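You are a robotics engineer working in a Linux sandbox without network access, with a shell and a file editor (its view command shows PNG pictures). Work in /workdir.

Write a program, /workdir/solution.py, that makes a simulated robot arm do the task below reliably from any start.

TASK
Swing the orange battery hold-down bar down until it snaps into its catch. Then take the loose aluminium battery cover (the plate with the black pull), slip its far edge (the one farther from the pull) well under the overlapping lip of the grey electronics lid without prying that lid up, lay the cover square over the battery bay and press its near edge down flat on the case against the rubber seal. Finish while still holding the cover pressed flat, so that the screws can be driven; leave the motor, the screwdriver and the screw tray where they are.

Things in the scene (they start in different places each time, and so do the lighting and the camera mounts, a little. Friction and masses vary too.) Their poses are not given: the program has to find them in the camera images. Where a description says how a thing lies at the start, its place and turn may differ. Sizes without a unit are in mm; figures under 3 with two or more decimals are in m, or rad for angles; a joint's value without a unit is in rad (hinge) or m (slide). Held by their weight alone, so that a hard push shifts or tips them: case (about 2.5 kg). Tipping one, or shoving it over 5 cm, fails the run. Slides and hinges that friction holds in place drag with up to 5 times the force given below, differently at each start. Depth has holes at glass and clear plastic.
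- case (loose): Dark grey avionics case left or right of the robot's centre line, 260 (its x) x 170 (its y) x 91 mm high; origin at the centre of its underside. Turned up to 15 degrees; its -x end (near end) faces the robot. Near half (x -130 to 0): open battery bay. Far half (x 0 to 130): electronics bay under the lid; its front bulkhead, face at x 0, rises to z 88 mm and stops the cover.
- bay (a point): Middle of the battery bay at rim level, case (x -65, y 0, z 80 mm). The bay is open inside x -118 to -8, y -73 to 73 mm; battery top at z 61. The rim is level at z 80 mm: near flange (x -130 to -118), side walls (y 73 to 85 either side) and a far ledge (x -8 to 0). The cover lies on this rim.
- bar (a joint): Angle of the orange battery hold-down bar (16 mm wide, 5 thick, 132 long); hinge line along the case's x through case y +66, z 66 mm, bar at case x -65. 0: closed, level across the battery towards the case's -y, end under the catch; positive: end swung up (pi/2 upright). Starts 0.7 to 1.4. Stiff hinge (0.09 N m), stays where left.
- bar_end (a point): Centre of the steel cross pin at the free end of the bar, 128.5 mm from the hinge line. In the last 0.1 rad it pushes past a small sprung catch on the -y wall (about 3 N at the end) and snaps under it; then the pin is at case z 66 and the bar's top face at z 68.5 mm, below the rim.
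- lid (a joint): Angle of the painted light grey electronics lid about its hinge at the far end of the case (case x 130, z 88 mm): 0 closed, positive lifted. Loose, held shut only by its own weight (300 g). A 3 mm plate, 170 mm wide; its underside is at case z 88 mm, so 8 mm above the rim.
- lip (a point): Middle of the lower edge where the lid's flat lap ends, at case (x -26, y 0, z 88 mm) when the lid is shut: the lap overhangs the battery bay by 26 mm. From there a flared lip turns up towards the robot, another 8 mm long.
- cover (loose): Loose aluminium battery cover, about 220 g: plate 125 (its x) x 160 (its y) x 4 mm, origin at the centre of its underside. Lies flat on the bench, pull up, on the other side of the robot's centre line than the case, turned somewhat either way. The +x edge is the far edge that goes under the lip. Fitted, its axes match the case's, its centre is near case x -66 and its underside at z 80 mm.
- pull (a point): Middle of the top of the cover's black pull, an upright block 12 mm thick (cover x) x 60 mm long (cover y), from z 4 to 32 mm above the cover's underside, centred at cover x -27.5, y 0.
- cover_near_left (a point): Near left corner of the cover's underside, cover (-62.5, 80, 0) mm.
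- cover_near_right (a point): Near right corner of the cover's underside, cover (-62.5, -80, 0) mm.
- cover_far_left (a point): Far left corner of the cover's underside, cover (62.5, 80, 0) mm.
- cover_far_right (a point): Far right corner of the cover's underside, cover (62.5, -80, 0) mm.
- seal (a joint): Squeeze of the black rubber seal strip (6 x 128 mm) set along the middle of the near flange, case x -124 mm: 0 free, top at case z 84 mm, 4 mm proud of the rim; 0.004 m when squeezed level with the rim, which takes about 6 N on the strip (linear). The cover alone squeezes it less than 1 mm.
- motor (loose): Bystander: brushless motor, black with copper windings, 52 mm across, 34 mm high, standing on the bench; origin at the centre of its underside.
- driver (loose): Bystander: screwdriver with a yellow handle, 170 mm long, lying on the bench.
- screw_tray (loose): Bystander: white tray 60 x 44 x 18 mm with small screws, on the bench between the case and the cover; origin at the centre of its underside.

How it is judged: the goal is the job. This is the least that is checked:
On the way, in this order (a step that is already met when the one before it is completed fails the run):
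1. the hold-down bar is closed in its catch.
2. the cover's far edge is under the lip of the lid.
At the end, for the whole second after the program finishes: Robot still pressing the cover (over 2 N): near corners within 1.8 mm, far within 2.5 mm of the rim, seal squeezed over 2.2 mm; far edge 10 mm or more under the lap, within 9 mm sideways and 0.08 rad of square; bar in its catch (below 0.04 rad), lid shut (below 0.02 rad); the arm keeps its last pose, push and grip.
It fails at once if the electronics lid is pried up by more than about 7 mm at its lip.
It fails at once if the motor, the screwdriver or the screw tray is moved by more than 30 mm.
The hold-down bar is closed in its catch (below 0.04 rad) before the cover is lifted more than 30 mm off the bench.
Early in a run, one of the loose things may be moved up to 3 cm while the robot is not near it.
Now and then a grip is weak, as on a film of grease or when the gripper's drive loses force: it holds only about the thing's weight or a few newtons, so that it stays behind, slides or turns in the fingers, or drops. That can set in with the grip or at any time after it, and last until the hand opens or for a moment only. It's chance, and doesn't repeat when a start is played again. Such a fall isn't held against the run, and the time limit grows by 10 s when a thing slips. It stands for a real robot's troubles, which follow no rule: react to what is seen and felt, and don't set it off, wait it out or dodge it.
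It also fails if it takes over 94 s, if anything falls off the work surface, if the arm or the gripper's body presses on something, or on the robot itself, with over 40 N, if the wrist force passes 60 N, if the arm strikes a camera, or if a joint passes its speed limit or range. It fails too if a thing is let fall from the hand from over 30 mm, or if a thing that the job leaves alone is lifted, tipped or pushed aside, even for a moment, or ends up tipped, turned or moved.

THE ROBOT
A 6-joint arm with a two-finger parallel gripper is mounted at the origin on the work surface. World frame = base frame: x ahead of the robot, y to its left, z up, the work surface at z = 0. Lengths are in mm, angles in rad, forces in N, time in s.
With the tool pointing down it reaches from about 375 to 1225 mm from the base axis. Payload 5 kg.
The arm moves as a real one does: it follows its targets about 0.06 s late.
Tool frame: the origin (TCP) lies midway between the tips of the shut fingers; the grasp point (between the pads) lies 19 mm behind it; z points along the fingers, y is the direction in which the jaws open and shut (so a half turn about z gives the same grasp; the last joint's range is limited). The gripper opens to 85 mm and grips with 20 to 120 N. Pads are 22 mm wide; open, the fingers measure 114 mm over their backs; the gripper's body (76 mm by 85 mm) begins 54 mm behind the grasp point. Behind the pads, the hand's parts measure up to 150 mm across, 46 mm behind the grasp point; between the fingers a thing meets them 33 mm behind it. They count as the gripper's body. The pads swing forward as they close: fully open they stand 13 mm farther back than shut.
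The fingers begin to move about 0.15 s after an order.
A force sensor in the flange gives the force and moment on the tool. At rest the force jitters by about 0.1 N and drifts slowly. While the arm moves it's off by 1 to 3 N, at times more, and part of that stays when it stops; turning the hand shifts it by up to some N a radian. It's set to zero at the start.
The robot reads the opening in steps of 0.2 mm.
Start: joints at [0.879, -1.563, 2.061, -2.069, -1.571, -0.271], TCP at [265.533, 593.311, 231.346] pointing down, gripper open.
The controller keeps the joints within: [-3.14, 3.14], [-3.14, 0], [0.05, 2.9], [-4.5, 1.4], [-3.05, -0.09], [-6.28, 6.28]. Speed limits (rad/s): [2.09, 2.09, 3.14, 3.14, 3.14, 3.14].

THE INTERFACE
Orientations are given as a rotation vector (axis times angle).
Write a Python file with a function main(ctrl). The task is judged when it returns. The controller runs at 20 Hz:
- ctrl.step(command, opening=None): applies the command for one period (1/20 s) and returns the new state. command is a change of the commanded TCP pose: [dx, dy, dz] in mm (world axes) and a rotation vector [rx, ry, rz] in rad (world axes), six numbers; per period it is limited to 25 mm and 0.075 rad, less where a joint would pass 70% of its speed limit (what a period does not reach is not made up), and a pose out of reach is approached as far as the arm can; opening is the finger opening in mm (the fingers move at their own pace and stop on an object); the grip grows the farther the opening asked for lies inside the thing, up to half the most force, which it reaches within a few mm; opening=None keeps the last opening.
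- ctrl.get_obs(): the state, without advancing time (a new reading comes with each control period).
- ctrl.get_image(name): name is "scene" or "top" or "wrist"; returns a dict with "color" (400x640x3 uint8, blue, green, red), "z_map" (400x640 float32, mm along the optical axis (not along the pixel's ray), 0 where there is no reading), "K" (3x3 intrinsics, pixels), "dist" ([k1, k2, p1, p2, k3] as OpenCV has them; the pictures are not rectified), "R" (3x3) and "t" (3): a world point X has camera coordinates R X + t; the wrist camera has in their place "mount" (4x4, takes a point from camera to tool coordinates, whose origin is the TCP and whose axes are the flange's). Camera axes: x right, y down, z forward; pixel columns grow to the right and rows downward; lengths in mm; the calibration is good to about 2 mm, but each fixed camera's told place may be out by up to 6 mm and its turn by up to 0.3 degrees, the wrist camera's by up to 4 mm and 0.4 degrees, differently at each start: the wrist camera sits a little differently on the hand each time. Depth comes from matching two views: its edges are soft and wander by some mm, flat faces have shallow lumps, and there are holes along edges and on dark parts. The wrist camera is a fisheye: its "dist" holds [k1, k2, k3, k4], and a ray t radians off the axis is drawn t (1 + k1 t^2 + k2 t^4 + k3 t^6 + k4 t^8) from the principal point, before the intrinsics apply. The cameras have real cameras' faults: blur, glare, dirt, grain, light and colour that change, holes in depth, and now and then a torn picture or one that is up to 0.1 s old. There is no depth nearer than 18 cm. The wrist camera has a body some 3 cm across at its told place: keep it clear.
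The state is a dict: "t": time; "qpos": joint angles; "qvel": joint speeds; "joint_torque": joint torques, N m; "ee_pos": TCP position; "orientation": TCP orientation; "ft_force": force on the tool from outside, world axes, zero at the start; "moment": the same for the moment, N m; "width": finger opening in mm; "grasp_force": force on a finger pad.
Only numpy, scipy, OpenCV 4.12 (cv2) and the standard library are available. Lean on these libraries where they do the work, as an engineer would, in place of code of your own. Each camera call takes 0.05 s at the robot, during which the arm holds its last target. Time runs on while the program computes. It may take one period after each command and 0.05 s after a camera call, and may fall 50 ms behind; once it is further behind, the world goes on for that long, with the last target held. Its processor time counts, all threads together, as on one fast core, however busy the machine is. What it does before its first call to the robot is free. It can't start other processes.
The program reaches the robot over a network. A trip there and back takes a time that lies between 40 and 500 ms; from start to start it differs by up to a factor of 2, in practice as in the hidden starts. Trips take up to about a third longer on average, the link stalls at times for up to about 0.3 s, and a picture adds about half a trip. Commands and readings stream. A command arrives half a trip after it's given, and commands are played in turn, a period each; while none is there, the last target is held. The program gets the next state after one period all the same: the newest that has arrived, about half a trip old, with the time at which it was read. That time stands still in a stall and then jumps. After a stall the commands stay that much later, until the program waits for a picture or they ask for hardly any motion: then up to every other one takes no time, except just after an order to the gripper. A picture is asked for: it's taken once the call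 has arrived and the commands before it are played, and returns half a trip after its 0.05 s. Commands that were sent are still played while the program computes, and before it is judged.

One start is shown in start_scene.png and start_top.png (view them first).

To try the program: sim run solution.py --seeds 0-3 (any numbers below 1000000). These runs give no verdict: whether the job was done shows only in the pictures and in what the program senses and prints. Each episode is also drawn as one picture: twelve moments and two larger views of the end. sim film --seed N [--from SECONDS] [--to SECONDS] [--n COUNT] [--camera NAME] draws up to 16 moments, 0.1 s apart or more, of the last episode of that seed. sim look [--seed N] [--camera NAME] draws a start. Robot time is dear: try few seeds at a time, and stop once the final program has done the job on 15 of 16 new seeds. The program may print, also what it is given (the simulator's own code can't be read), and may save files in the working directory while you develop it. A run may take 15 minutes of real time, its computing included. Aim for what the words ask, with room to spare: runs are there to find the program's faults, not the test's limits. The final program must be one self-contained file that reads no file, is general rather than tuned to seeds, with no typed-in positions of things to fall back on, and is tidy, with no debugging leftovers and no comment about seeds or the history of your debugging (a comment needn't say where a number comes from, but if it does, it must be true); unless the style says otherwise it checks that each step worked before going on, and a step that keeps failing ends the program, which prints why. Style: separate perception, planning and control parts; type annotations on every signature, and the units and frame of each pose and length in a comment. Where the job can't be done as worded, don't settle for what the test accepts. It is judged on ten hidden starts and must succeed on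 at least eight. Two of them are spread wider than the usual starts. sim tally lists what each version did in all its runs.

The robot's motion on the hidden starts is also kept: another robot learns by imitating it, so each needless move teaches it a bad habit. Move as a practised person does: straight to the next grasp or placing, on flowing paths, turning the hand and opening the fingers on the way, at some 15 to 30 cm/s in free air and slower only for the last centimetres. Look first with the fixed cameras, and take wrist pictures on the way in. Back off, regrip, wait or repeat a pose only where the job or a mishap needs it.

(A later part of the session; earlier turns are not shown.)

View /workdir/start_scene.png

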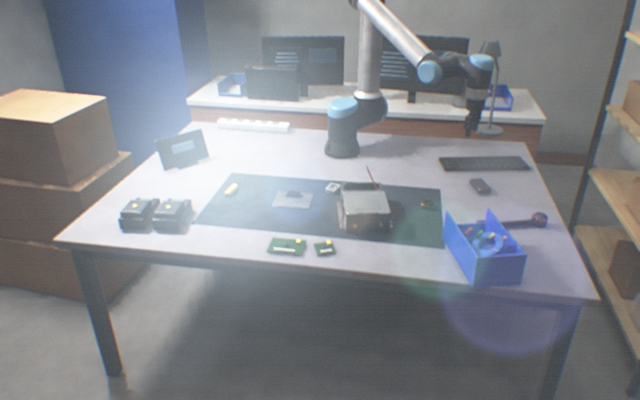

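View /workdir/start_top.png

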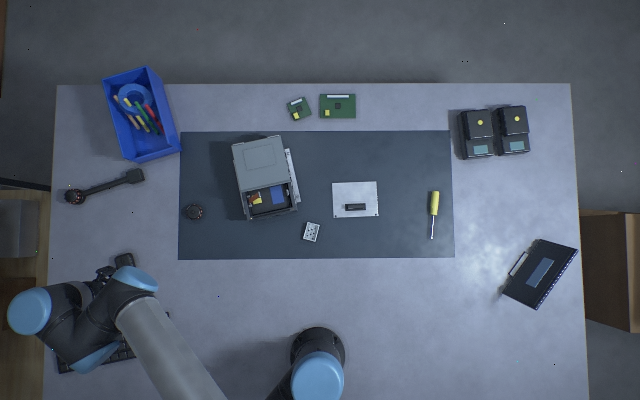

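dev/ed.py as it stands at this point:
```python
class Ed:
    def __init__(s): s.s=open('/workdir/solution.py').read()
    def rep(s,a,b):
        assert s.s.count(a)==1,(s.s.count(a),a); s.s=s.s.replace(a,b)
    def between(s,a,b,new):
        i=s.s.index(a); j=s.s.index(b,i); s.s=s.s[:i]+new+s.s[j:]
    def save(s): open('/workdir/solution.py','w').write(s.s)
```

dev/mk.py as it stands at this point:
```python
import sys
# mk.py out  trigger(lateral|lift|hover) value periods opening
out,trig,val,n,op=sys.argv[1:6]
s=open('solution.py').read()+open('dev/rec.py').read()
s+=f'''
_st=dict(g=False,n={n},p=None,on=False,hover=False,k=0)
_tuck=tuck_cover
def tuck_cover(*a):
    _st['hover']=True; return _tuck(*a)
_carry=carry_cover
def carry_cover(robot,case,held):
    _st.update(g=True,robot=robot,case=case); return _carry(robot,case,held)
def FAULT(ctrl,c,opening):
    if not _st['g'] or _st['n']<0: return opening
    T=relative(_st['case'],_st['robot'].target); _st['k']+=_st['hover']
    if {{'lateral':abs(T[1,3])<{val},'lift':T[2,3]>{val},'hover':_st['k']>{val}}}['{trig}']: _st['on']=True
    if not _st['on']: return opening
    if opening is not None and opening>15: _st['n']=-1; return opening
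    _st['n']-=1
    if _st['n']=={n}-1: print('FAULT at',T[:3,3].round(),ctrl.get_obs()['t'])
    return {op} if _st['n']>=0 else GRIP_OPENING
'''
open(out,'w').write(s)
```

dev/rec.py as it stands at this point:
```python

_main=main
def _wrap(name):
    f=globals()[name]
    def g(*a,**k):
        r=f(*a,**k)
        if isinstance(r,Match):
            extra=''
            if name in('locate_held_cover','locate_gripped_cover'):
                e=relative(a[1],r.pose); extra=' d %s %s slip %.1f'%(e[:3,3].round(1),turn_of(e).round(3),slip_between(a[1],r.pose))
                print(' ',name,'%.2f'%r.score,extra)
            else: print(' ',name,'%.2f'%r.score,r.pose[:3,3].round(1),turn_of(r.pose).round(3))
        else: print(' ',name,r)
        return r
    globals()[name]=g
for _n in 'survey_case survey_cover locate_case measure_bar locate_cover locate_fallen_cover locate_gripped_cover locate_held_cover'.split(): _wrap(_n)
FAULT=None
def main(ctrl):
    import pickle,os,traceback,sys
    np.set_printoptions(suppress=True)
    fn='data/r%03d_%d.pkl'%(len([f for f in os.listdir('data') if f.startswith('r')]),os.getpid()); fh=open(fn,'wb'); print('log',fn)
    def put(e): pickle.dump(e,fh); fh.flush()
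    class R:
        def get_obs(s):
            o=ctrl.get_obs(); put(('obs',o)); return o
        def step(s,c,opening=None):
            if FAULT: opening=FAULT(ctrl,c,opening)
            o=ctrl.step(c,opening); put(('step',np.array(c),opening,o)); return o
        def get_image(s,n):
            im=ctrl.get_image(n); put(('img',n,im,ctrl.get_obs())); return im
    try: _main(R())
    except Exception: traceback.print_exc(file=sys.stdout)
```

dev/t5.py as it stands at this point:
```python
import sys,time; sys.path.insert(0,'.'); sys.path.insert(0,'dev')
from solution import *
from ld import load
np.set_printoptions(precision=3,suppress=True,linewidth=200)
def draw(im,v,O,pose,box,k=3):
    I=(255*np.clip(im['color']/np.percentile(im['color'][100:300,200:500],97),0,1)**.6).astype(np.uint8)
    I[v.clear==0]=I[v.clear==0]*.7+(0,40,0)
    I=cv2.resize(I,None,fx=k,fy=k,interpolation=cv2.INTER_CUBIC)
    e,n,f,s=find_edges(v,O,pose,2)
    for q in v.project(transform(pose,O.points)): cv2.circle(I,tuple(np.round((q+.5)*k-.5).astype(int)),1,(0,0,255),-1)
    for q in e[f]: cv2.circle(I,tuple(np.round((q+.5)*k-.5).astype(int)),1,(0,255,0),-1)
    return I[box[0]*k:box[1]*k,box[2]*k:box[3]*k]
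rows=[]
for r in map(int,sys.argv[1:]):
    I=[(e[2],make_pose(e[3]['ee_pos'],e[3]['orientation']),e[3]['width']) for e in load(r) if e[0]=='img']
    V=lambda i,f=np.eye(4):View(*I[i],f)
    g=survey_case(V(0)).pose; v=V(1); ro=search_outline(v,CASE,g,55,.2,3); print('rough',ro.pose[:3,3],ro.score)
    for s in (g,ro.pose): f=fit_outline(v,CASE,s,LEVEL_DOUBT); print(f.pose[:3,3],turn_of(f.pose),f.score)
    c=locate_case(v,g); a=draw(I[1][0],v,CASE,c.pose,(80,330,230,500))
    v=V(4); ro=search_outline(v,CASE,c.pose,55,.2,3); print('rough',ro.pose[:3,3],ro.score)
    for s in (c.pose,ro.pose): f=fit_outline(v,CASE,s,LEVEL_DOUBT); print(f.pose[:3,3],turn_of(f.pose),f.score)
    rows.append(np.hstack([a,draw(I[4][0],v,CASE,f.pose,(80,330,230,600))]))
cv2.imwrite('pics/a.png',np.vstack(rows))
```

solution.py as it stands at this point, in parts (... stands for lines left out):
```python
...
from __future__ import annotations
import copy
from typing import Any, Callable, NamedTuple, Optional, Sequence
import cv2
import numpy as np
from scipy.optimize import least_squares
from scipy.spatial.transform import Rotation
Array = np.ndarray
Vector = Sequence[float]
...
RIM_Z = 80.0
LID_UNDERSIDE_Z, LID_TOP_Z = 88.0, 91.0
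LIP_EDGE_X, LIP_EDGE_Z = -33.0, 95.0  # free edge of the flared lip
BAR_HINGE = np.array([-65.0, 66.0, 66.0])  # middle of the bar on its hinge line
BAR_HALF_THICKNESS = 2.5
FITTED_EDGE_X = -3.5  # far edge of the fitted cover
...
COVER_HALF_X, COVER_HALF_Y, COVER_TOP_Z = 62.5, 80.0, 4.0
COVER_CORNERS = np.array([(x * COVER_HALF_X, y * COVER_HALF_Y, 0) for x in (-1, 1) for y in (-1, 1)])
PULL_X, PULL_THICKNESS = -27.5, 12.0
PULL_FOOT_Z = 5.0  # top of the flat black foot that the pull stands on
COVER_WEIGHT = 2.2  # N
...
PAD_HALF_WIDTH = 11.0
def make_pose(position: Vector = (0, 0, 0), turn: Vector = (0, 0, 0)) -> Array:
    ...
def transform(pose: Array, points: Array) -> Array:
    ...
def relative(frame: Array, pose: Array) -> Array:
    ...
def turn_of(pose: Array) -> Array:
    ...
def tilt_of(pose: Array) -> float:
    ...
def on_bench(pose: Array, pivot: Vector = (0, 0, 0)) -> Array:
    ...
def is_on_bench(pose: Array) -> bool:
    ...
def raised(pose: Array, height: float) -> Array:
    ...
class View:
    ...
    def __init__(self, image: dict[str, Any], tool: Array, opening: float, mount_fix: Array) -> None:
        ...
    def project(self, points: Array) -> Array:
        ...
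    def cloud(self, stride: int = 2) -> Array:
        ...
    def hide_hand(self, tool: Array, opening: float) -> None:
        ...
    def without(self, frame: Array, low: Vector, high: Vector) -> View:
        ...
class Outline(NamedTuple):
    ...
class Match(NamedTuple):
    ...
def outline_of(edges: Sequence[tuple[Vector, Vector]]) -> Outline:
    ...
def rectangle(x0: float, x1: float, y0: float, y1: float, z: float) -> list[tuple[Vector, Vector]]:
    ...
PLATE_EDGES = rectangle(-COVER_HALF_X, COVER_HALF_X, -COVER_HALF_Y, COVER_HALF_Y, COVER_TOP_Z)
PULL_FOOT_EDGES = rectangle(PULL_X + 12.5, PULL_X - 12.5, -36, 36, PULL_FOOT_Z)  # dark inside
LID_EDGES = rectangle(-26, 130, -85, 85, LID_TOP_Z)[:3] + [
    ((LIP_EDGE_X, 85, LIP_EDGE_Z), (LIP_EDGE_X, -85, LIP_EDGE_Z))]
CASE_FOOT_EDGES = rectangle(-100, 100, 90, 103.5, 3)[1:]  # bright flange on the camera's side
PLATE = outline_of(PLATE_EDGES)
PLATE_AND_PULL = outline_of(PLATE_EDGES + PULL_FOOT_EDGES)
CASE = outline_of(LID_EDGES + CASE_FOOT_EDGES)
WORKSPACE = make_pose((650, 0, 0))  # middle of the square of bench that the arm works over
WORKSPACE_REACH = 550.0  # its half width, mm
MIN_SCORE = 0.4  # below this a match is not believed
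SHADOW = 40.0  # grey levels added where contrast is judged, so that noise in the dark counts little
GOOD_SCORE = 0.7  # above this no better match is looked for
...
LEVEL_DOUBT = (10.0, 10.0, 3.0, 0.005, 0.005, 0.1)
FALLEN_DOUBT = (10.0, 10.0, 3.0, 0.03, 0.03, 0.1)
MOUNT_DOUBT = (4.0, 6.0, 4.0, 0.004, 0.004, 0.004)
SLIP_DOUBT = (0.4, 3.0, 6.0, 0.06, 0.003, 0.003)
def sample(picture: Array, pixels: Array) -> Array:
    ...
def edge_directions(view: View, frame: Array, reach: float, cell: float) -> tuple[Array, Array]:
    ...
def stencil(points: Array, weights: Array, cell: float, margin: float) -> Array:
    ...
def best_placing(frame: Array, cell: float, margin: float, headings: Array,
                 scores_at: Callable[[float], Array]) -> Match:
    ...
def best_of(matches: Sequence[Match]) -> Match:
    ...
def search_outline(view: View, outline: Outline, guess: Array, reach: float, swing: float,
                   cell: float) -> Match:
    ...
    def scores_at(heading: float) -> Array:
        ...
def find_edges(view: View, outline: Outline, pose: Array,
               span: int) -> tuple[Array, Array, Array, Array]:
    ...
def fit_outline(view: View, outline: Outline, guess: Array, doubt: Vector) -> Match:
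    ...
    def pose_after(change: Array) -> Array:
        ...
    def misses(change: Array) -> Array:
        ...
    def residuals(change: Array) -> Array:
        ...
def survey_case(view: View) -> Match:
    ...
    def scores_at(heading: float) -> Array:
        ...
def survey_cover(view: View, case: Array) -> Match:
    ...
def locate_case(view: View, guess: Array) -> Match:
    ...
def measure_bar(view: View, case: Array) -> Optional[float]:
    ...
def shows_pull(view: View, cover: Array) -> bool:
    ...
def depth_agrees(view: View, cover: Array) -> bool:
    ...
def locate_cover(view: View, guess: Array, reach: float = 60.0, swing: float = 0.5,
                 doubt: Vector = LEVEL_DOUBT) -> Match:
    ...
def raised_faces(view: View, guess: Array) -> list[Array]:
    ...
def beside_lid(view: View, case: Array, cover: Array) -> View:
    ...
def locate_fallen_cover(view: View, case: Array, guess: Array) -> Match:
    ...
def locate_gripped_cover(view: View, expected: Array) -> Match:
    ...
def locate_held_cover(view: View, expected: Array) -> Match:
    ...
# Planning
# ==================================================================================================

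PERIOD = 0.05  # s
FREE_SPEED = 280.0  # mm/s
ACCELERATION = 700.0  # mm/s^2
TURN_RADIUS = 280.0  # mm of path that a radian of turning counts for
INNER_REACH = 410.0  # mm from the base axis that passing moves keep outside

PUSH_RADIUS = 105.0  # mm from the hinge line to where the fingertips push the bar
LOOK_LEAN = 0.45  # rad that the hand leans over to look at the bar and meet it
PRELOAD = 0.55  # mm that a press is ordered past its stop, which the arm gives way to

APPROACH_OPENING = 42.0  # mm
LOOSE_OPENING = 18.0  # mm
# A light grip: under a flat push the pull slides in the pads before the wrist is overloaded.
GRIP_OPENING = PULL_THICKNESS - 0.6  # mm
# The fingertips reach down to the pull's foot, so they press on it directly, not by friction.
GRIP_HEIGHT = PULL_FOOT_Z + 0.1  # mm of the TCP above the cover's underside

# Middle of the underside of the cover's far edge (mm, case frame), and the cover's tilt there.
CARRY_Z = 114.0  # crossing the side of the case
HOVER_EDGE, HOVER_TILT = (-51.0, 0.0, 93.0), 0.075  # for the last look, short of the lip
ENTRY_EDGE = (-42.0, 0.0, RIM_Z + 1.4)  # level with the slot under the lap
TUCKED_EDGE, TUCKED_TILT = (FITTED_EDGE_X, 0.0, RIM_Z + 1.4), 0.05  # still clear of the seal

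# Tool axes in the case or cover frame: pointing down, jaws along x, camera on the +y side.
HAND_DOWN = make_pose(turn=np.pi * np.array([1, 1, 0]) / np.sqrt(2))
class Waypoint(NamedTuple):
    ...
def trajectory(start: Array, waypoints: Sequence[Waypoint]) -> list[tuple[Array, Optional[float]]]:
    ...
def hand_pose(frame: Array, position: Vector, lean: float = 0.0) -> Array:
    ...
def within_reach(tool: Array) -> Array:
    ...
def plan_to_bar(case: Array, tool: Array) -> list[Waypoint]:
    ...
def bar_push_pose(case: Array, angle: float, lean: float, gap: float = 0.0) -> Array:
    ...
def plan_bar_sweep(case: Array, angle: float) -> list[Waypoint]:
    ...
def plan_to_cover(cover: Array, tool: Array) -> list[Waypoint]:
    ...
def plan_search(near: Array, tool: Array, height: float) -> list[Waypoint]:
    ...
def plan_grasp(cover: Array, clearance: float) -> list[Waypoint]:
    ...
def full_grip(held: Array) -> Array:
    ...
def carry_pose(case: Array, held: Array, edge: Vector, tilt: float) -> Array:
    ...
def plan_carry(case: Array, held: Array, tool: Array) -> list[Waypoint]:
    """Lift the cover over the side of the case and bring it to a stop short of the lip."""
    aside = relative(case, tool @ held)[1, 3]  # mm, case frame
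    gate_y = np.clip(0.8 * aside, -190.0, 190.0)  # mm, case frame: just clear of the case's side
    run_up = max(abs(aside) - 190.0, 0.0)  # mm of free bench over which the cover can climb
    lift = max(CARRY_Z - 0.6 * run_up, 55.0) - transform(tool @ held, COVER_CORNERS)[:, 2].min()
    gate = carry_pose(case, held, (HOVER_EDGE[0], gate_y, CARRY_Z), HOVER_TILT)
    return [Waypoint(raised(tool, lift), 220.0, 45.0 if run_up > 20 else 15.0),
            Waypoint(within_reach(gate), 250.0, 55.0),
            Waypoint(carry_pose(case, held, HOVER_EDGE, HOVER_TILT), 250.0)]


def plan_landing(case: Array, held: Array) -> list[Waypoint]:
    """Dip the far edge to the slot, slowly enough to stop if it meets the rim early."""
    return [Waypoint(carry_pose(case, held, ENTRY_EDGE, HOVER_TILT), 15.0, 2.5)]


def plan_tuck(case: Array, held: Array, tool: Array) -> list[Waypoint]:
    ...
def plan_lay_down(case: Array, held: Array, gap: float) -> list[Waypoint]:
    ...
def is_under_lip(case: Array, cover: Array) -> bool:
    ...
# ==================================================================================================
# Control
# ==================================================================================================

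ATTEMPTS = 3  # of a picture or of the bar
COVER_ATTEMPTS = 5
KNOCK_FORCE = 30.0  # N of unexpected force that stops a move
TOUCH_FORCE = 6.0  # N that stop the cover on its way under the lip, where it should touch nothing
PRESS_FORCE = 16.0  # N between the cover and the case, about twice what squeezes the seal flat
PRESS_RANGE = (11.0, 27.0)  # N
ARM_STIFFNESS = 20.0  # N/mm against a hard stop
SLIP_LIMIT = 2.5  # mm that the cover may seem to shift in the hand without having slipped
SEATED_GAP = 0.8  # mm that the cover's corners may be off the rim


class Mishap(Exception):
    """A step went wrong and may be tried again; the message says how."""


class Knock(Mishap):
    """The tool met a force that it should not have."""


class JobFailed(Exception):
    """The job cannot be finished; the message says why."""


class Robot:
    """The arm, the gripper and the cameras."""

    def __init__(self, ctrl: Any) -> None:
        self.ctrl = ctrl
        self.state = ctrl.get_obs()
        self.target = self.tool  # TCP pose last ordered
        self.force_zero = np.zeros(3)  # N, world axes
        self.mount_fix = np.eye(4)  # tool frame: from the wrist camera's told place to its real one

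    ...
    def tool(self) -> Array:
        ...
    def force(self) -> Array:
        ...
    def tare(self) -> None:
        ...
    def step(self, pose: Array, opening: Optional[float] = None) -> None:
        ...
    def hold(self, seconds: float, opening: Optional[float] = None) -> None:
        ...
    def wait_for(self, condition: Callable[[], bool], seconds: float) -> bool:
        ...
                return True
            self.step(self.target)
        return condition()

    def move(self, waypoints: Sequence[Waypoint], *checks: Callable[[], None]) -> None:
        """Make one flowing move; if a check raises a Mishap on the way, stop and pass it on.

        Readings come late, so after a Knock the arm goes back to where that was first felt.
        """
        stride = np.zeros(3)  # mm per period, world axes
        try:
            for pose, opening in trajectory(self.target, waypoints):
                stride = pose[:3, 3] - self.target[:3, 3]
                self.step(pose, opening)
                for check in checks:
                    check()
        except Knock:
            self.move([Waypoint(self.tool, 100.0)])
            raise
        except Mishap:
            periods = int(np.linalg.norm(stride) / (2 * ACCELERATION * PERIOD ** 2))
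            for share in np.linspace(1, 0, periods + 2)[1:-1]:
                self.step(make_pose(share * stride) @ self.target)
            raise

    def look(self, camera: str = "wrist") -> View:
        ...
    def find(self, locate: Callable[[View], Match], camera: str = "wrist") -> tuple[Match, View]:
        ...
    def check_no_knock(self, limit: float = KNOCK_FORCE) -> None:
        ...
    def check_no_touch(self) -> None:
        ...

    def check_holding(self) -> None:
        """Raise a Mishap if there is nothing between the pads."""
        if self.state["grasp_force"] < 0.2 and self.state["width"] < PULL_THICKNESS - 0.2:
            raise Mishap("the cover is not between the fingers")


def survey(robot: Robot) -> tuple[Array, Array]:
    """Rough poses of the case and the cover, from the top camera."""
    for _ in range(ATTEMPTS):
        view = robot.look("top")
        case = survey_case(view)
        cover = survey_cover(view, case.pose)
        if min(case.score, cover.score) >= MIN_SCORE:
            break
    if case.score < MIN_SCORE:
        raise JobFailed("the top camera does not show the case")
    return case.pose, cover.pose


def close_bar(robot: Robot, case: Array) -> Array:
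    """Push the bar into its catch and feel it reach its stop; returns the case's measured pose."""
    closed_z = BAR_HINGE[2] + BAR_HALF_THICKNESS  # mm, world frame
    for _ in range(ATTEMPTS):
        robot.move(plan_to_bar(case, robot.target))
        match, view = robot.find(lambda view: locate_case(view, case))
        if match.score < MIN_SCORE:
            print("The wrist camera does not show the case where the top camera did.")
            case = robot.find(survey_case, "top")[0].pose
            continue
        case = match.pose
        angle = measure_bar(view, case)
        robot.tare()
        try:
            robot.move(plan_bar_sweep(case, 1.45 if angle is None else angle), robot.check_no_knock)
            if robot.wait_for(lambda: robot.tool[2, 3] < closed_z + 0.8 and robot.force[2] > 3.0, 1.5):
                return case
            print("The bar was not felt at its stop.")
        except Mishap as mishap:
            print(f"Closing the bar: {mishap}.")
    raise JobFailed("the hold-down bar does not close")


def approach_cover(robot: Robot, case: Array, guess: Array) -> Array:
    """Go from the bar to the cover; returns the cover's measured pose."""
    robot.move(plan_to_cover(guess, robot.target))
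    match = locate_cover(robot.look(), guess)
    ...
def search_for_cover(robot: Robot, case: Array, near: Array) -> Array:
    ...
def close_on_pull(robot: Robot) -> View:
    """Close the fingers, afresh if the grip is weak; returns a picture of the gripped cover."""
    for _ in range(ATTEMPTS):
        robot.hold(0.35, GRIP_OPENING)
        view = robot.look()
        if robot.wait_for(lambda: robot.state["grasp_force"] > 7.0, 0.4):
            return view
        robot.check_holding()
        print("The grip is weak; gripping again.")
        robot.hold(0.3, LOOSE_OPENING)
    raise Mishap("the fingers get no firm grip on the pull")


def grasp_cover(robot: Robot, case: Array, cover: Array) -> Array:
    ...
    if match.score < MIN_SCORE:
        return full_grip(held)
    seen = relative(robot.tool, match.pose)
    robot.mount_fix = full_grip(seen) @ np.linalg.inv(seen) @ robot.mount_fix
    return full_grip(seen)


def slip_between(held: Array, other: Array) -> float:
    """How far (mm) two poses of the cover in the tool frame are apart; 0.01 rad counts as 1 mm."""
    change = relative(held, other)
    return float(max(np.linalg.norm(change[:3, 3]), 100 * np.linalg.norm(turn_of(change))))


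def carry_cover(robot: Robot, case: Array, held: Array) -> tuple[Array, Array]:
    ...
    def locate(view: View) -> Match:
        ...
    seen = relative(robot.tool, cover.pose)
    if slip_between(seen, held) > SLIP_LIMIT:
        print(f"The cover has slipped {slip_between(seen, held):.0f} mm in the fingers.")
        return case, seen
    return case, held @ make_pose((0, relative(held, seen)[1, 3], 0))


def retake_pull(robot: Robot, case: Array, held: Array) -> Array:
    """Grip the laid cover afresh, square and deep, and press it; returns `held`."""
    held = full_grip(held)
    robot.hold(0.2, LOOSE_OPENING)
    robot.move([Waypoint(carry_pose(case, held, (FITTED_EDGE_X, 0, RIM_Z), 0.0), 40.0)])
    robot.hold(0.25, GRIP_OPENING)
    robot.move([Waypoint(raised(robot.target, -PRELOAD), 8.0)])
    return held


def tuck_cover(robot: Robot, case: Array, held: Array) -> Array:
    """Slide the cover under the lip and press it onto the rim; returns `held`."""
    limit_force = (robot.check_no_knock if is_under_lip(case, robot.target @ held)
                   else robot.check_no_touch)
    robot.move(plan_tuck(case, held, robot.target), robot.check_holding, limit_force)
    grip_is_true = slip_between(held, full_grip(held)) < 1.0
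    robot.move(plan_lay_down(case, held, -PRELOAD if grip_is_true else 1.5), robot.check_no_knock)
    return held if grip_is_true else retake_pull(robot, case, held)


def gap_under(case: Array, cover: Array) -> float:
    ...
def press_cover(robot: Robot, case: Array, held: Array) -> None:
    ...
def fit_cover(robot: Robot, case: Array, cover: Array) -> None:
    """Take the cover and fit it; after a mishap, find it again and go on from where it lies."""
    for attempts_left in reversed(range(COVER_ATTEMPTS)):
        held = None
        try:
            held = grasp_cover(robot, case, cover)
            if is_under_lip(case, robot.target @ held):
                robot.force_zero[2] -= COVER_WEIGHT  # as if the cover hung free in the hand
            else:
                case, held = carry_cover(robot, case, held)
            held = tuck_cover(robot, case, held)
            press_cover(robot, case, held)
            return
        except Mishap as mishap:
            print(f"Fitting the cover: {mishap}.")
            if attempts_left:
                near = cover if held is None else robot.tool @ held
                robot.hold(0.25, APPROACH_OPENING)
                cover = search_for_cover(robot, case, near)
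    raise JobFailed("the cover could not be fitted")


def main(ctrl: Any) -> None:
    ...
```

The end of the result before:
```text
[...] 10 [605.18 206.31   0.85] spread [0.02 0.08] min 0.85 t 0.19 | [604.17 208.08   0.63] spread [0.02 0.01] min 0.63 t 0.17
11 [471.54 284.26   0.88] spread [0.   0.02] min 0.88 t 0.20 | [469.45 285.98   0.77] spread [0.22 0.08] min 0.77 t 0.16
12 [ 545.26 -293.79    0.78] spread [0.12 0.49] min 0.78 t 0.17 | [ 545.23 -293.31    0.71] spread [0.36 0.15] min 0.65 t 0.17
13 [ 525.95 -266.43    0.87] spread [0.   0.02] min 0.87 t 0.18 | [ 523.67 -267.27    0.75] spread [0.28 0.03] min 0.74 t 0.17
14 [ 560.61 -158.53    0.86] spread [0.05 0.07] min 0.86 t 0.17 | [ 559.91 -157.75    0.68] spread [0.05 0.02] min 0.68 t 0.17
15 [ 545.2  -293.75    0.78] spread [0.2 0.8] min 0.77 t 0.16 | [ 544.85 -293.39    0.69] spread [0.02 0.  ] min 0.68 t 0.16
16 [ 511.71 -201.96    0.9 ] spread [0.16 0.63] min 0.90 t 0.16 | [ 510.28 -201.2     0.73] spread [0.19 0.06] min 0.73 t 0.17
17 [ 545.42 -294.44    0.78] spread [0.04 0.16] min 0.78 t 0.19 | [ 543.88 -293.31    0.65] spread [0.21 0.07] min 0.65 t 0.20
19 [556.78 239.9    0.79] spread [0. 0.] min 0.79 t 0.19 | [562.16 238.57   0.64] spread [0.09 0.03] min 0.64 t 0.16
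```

```bash
cd /workdir; python3 - <<'E'
import sys; sys.path.insert(0,'dev')
from ed import Ed
e=Ed()
e.rep("INNER_REACH = 410.0","INNER_REACH = 385.0")
e.rep("CARRY_Z = 114.0","CARRY_Z = 118.0")
e.between('''    return [Waypoint(raised(tool, lift), 220.0''','def plan_landing','''    path = [Waypoint(within_reach(gate), 250.0, 55.0),
            Waypoint(carry_pose(case, held, HOVER_EDGE, HOVER_TILT), 250.0)]
    if lift > 3.0:
        path.insert(0, Waypoint(raised(tool, lift), 220.0, 45.0 if run_up > 20 else 15.0))
    return path


''')
e.rep("ENTRY_EDGE, HOVER_TILT), 15.0, 2.5)","ENTRY_EDGE, HOVER_TILT), 14.0, 2.5)")
e.rep("TOUCH_FORCE = 6.0","TOUCH_FORCE = 5.0")
e.rep("SLIP_LIMIT = 2.5  # mm that the cover may seem to shift in the hand without having slipped\n","SINK_LIMIT, TURN_LIMIT = 2.5, 0.04  # mm and rad that the cover may seem to move in a sound grip\n")
e.rep('''class JobFailed(''','''class Slip(Mishap):
    """The cover is still between the pads, but is moving or has moved there."""


class JobFailed(''')
e.rep('''        self.mount_fix = np.eye(4)  #''','''        self.sound_grip = 0.0  # N on a pad when the cover's pose in the hand was last known
        self.mount_fix = np.eye(4)  #''')
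e.rep('''

def survey(robot''','''
    def check_no_slip(self) -> None:
        """Raise a Slip if the grip eases, as it does when the pull slides towards the fingertips."""
        self.check_holding()
        if self.state["grasp_force"] < 0.88 * self.sound_grip:
            raise Slip("the grip has eased")


def survey(robot''')
e.rep('''        except Knock:
            self.move([Waypoint(self.tool, 100.0)])
            raise
        except Mishap:
            periods = int(np.linalg.norm(stride) / (2 * ACCELERATION * PERIOD ** 2))
            for share in np.linspace(1, 0, periods + 2)[1:-1]:
                self.step(make_pose(share * stride) @ self.target)
            raise
''','''        except Mishap as mishap:
            periods = int(np.linalg.norm(stride) / (2 * ACCELERATION * PERIOD ** 2))
            if isinstance(mishap, Knock) or periods == 0:
                self.move([Waypoint(self.tool, 100.0)])
            else:
                for share in np.linspace(1, 0, periods + 2)[1:-1]:
                    self.step(make_pose(share * stride) @ self.target)
            raise
''')
e.rep("        Readings come late, so after a Knock the arm goes back to where that was first felt.","        Readings come late, so after a Knock, or in a slow move, the arm goes back to where the\n        trouble was first felt.")
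e.rep('''> 7.0, 0.4):
''','''> 7.0, 0.4):
            robot.sound_grip = robot.state["grasp_force"]
''')
e.between("def slip_between","def retake_pull",'''def sink_and_turn(held: Array, other: Array) -> tuple[float, float]:
    """How far the pull has sunk (mm) and turned (rad) from one `held` to another."""
    change = relative(held, other)
    pull = np.array([PULL_X, 0.0, 0.0])  # mm, cover frame
    return float(-transform(change, pull)[2]), float(np.linalg.norm(turn_of(change)))


def look_at_grip(robot: Robot, held: Array) -> tuple[Optional[Array], View]:
    """Measure `held` anew (None if the picture does not tell); also returns the picture."""
    def locate(view: View) -> Match:
        robot.check_holding()
        return locate_held_cover(view, robot.tool @ held)

    match, view = robot.find(locate)
    robot.sound_grip = robot.state["grasp_force"]
    if match.score < MIN_SCORE:
        return None, view
    seen = relative(robot.tool, match.pose)
    sink, turn = sink_and_turn(held, seen)
    if sink < SINK_LIMIT and turn < TURN_LIMIT:
        return held @ make_pose((0, relative(held, seen)[1, 3], 0)), view
    print(f"The cover has sunk {sink:.0f} mm and turned {turn:.2f} rad in the fingers.")
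    return seen, view


def carry_cover(robot: Robot, case: Array, held: Array) -> tuple[Array, Array]:
    """Bring the cover to the lip; returns `case` and `held` as measured there in one picture."""
    lowest = full_grip(held) @ make_pose((0, 0, -24))  # hanging by the top of its pull
    for _ in range(ATTEMPTS):
        try:
            robot.move(plan_carry(case, held, robot.target), robot.check_no_slip)
            break
        except Slip:
            seen = look_at_grip(robot, held)[0]
            held = lowest if seen is None else seen
    else:
        robot.move(plan_carry(case, lowest, robot.target), robot.check_holding)

    seen, view = look_at_grip(robot, held)
    robot.tare()
    cover = robot.tool @ (held if seen is None else seen)
    margin = np.array([COVER_HALF_X + 1, COVER_HALF_Y + 1, 0])  # mm, cover frame
    match = locate_case(view.without(cover, -margin, margin + (0, 0, COVER_TOP_Z)), case)
    if match.score >= MIN_SCORE:
        case = match.pose
    else:
        print("The lid is hard to see; keeping the case's pose from the bar.")
    if seen is None:
        robot.move(plan_landing(case, full_grip(held)), robot.check_no_touch)
        raise Mishap("the cover's pose in the hand is unclear")
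    return case, seen


''')
e.between('''    limit_force = (robot''','''    robot.move(plan_lay_down''','''    if is_under_lip(case, robot.target @ held):
        checks = robot.check_holding, robot.check_no_knock
    else:
        checks = robot.check_no_slip, robot.check_no_touch
    robot.move(plan_tuck(case, held, robot.target), *checks)
    sink, turn = sink_and_turn(full_grip(held), held)
    grip_is_true = sink < 1.0 and turn < 0.01
''')
e.save()
s=open('dev/rec.py').read().replace("' d %s %s slip %.1f'%(e[:3,3].round(1),turn_of(e).round(3),slip_between(a[1],r.pose))","' d %s %s'%(e[:3,3].round(1),turn_of(e).round(3))")
open('dev/rec.py','w').write(s)
E
cat > dev/t6.py <<'E'
import sys; sys.path.insert(0,'dev'); a=sys.argv[1:]; sys.argv=sys.argv[:1]
exec(open('dev/t5.py').read().split('rows=[]')[0].replace('e[f]','e[f>0]'))
I=[(e[2],make_pose(e[3]['ee_pos'],e[3]['orientation']),e[3]['width']) for e in load(19) if e[0]=='img']
V=lambda i,f=np.eye(4):View(*I[i],f)
c=locate_case(V(1),survey_case(V(0)).pose); i=len(I)-3; 
for i in range(len(I)): print(i,I[i][1][:3,3],I[i][2])
i=[i for i in range(4,len(I)) if I[i][2]<13 and 98<I[i][1][2,3]<126][0]
v=V(i);c2=locate_case(v,c.pose)
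cv2.imwrite('pics/a.png',np.hstack([draw(I[1][0],V(1),CASE,c.pose,(80,330,230,500)),draw(I[i][0],v,CASE,c2.pose,(80,330,230,600))]))
for j in (4,5):
    m=locate_fallen_cover(V(j),c.pose,make_pose((580,-108,0),(0,0,-.07))); print(m.score,m.pose[:3,3])
for r in range(3,20):
    ev=load(r); k=[i for i,e in enumerate(ev) if e[0]=='img']
    if len(k)>4:
        g=[e[3]['grasp_force'] for e in ev[k[3]:k[4]] if e[0]=='step']; g2=[e[3]['grasp_force'] for e in ev[k[4]:k[4]+45] if e[0]=='step']
        print(r,'grasp %.1f carry min %.1f max %.1f hover %.1f tuck min %.1f'%(ev[k[3]][3]['grasp_force'],min(g),max(g),ev[k[4]][3]['grasp_force'],min(g2)))
E
python3 dev/t6.py
```

View /workdir/pics/a.png

```text
0 [265.534 593.313 231.347] 85.32000000000001
1 [520.039 346.444 224.992] 0.0
2 [ 535.597 -117.674  115.006] 41.940000000000005
3 [ 553.054 -106.243    5.169] 11.700000000000001
4 [509.435 -69.523 169.997] 41.940000000000005
5 [509.439 -69.527 260.012] 41.940000000000005
6 [542.826 142.83   90.228] 11.340000000000002
7 [581.222 152.038 169.991] 41.940000000000005
8 [581.215 152.028 260.007] 41.940000000000005
9 [539.113 207.268 259.986] 41.940000000000005
10 [ 565.533 -136.216  169.989] 41.940000000000005
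11 [ 552.053 -106.291    5.112] 11.700000000000001
12 [419.655 269.48  104.646] 11.700000000000001
13 [474.12  258.195  84.739] 11.700000000000001
0.5856706816574623 [ 575.237 -107.157    0.   ]
0.5034141300609277 [ 575.039 -108.487    0.   ]
3 grasp 20.8 carry min 20.6 max 20.8 hover 20.6 tuck min 20.6
4 grasp 20.9 carry min 20.6 max 20.9 hover 20.7 tuck min 20.7
5 grasp 20.8 carry min 20.6 max 20.8 hover 20.7 tuck min 20.6
6 grasp 20.9 carry min 20.5 max 20.9 hover 20.6 tuck min 20.6
7 grasp 20.8 carry min 20.5 max 20.8 hover 20.6 tuck min 20.6
8 grasp 20.9 carry min 20.6 max 20.9 hover 20.7 tuck min 20.7
9 grasp 20.9 carry min 20.5 max 20.9 hover 20.6 tuck min 2.1
10 grasp 20.9 carry min 12.3 max 20.9 hover 20.6 tuck min 20.6
11 grasp 20.8 carry min 1.5 max 20.8 hover 20.5 tuck min 20.5
12 grasp 20.8 carry min 20.5 max 20.8 hover 20.6 tuck min 20.6
13 grasp 20.9 carry min 0.0 max 20.9 hover 0.0 tuck min 0.0
14 grasp 20.9 carry min 0.0 max 20.9 hover 0.0 tuck min 0.0
15 grasp 20.9 carry min 20.5 max 20.9 hover 20.6 tuck min 20.6
16 grasp 20.8 carry min 20.5 max 20.8 hover 20.6 tuck min 20.6
17 grasp 15.7 carry min 15.5 max 15.7 hover 15.5 tuck min 0.0
18 grasp 15.8 carry min 0.0 max 60.4 hover 14.9 tuck min 14.3
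19 grasp 15.7 carry min 0.0 max 15.7 hover 0.0 tuck min 0.0
```

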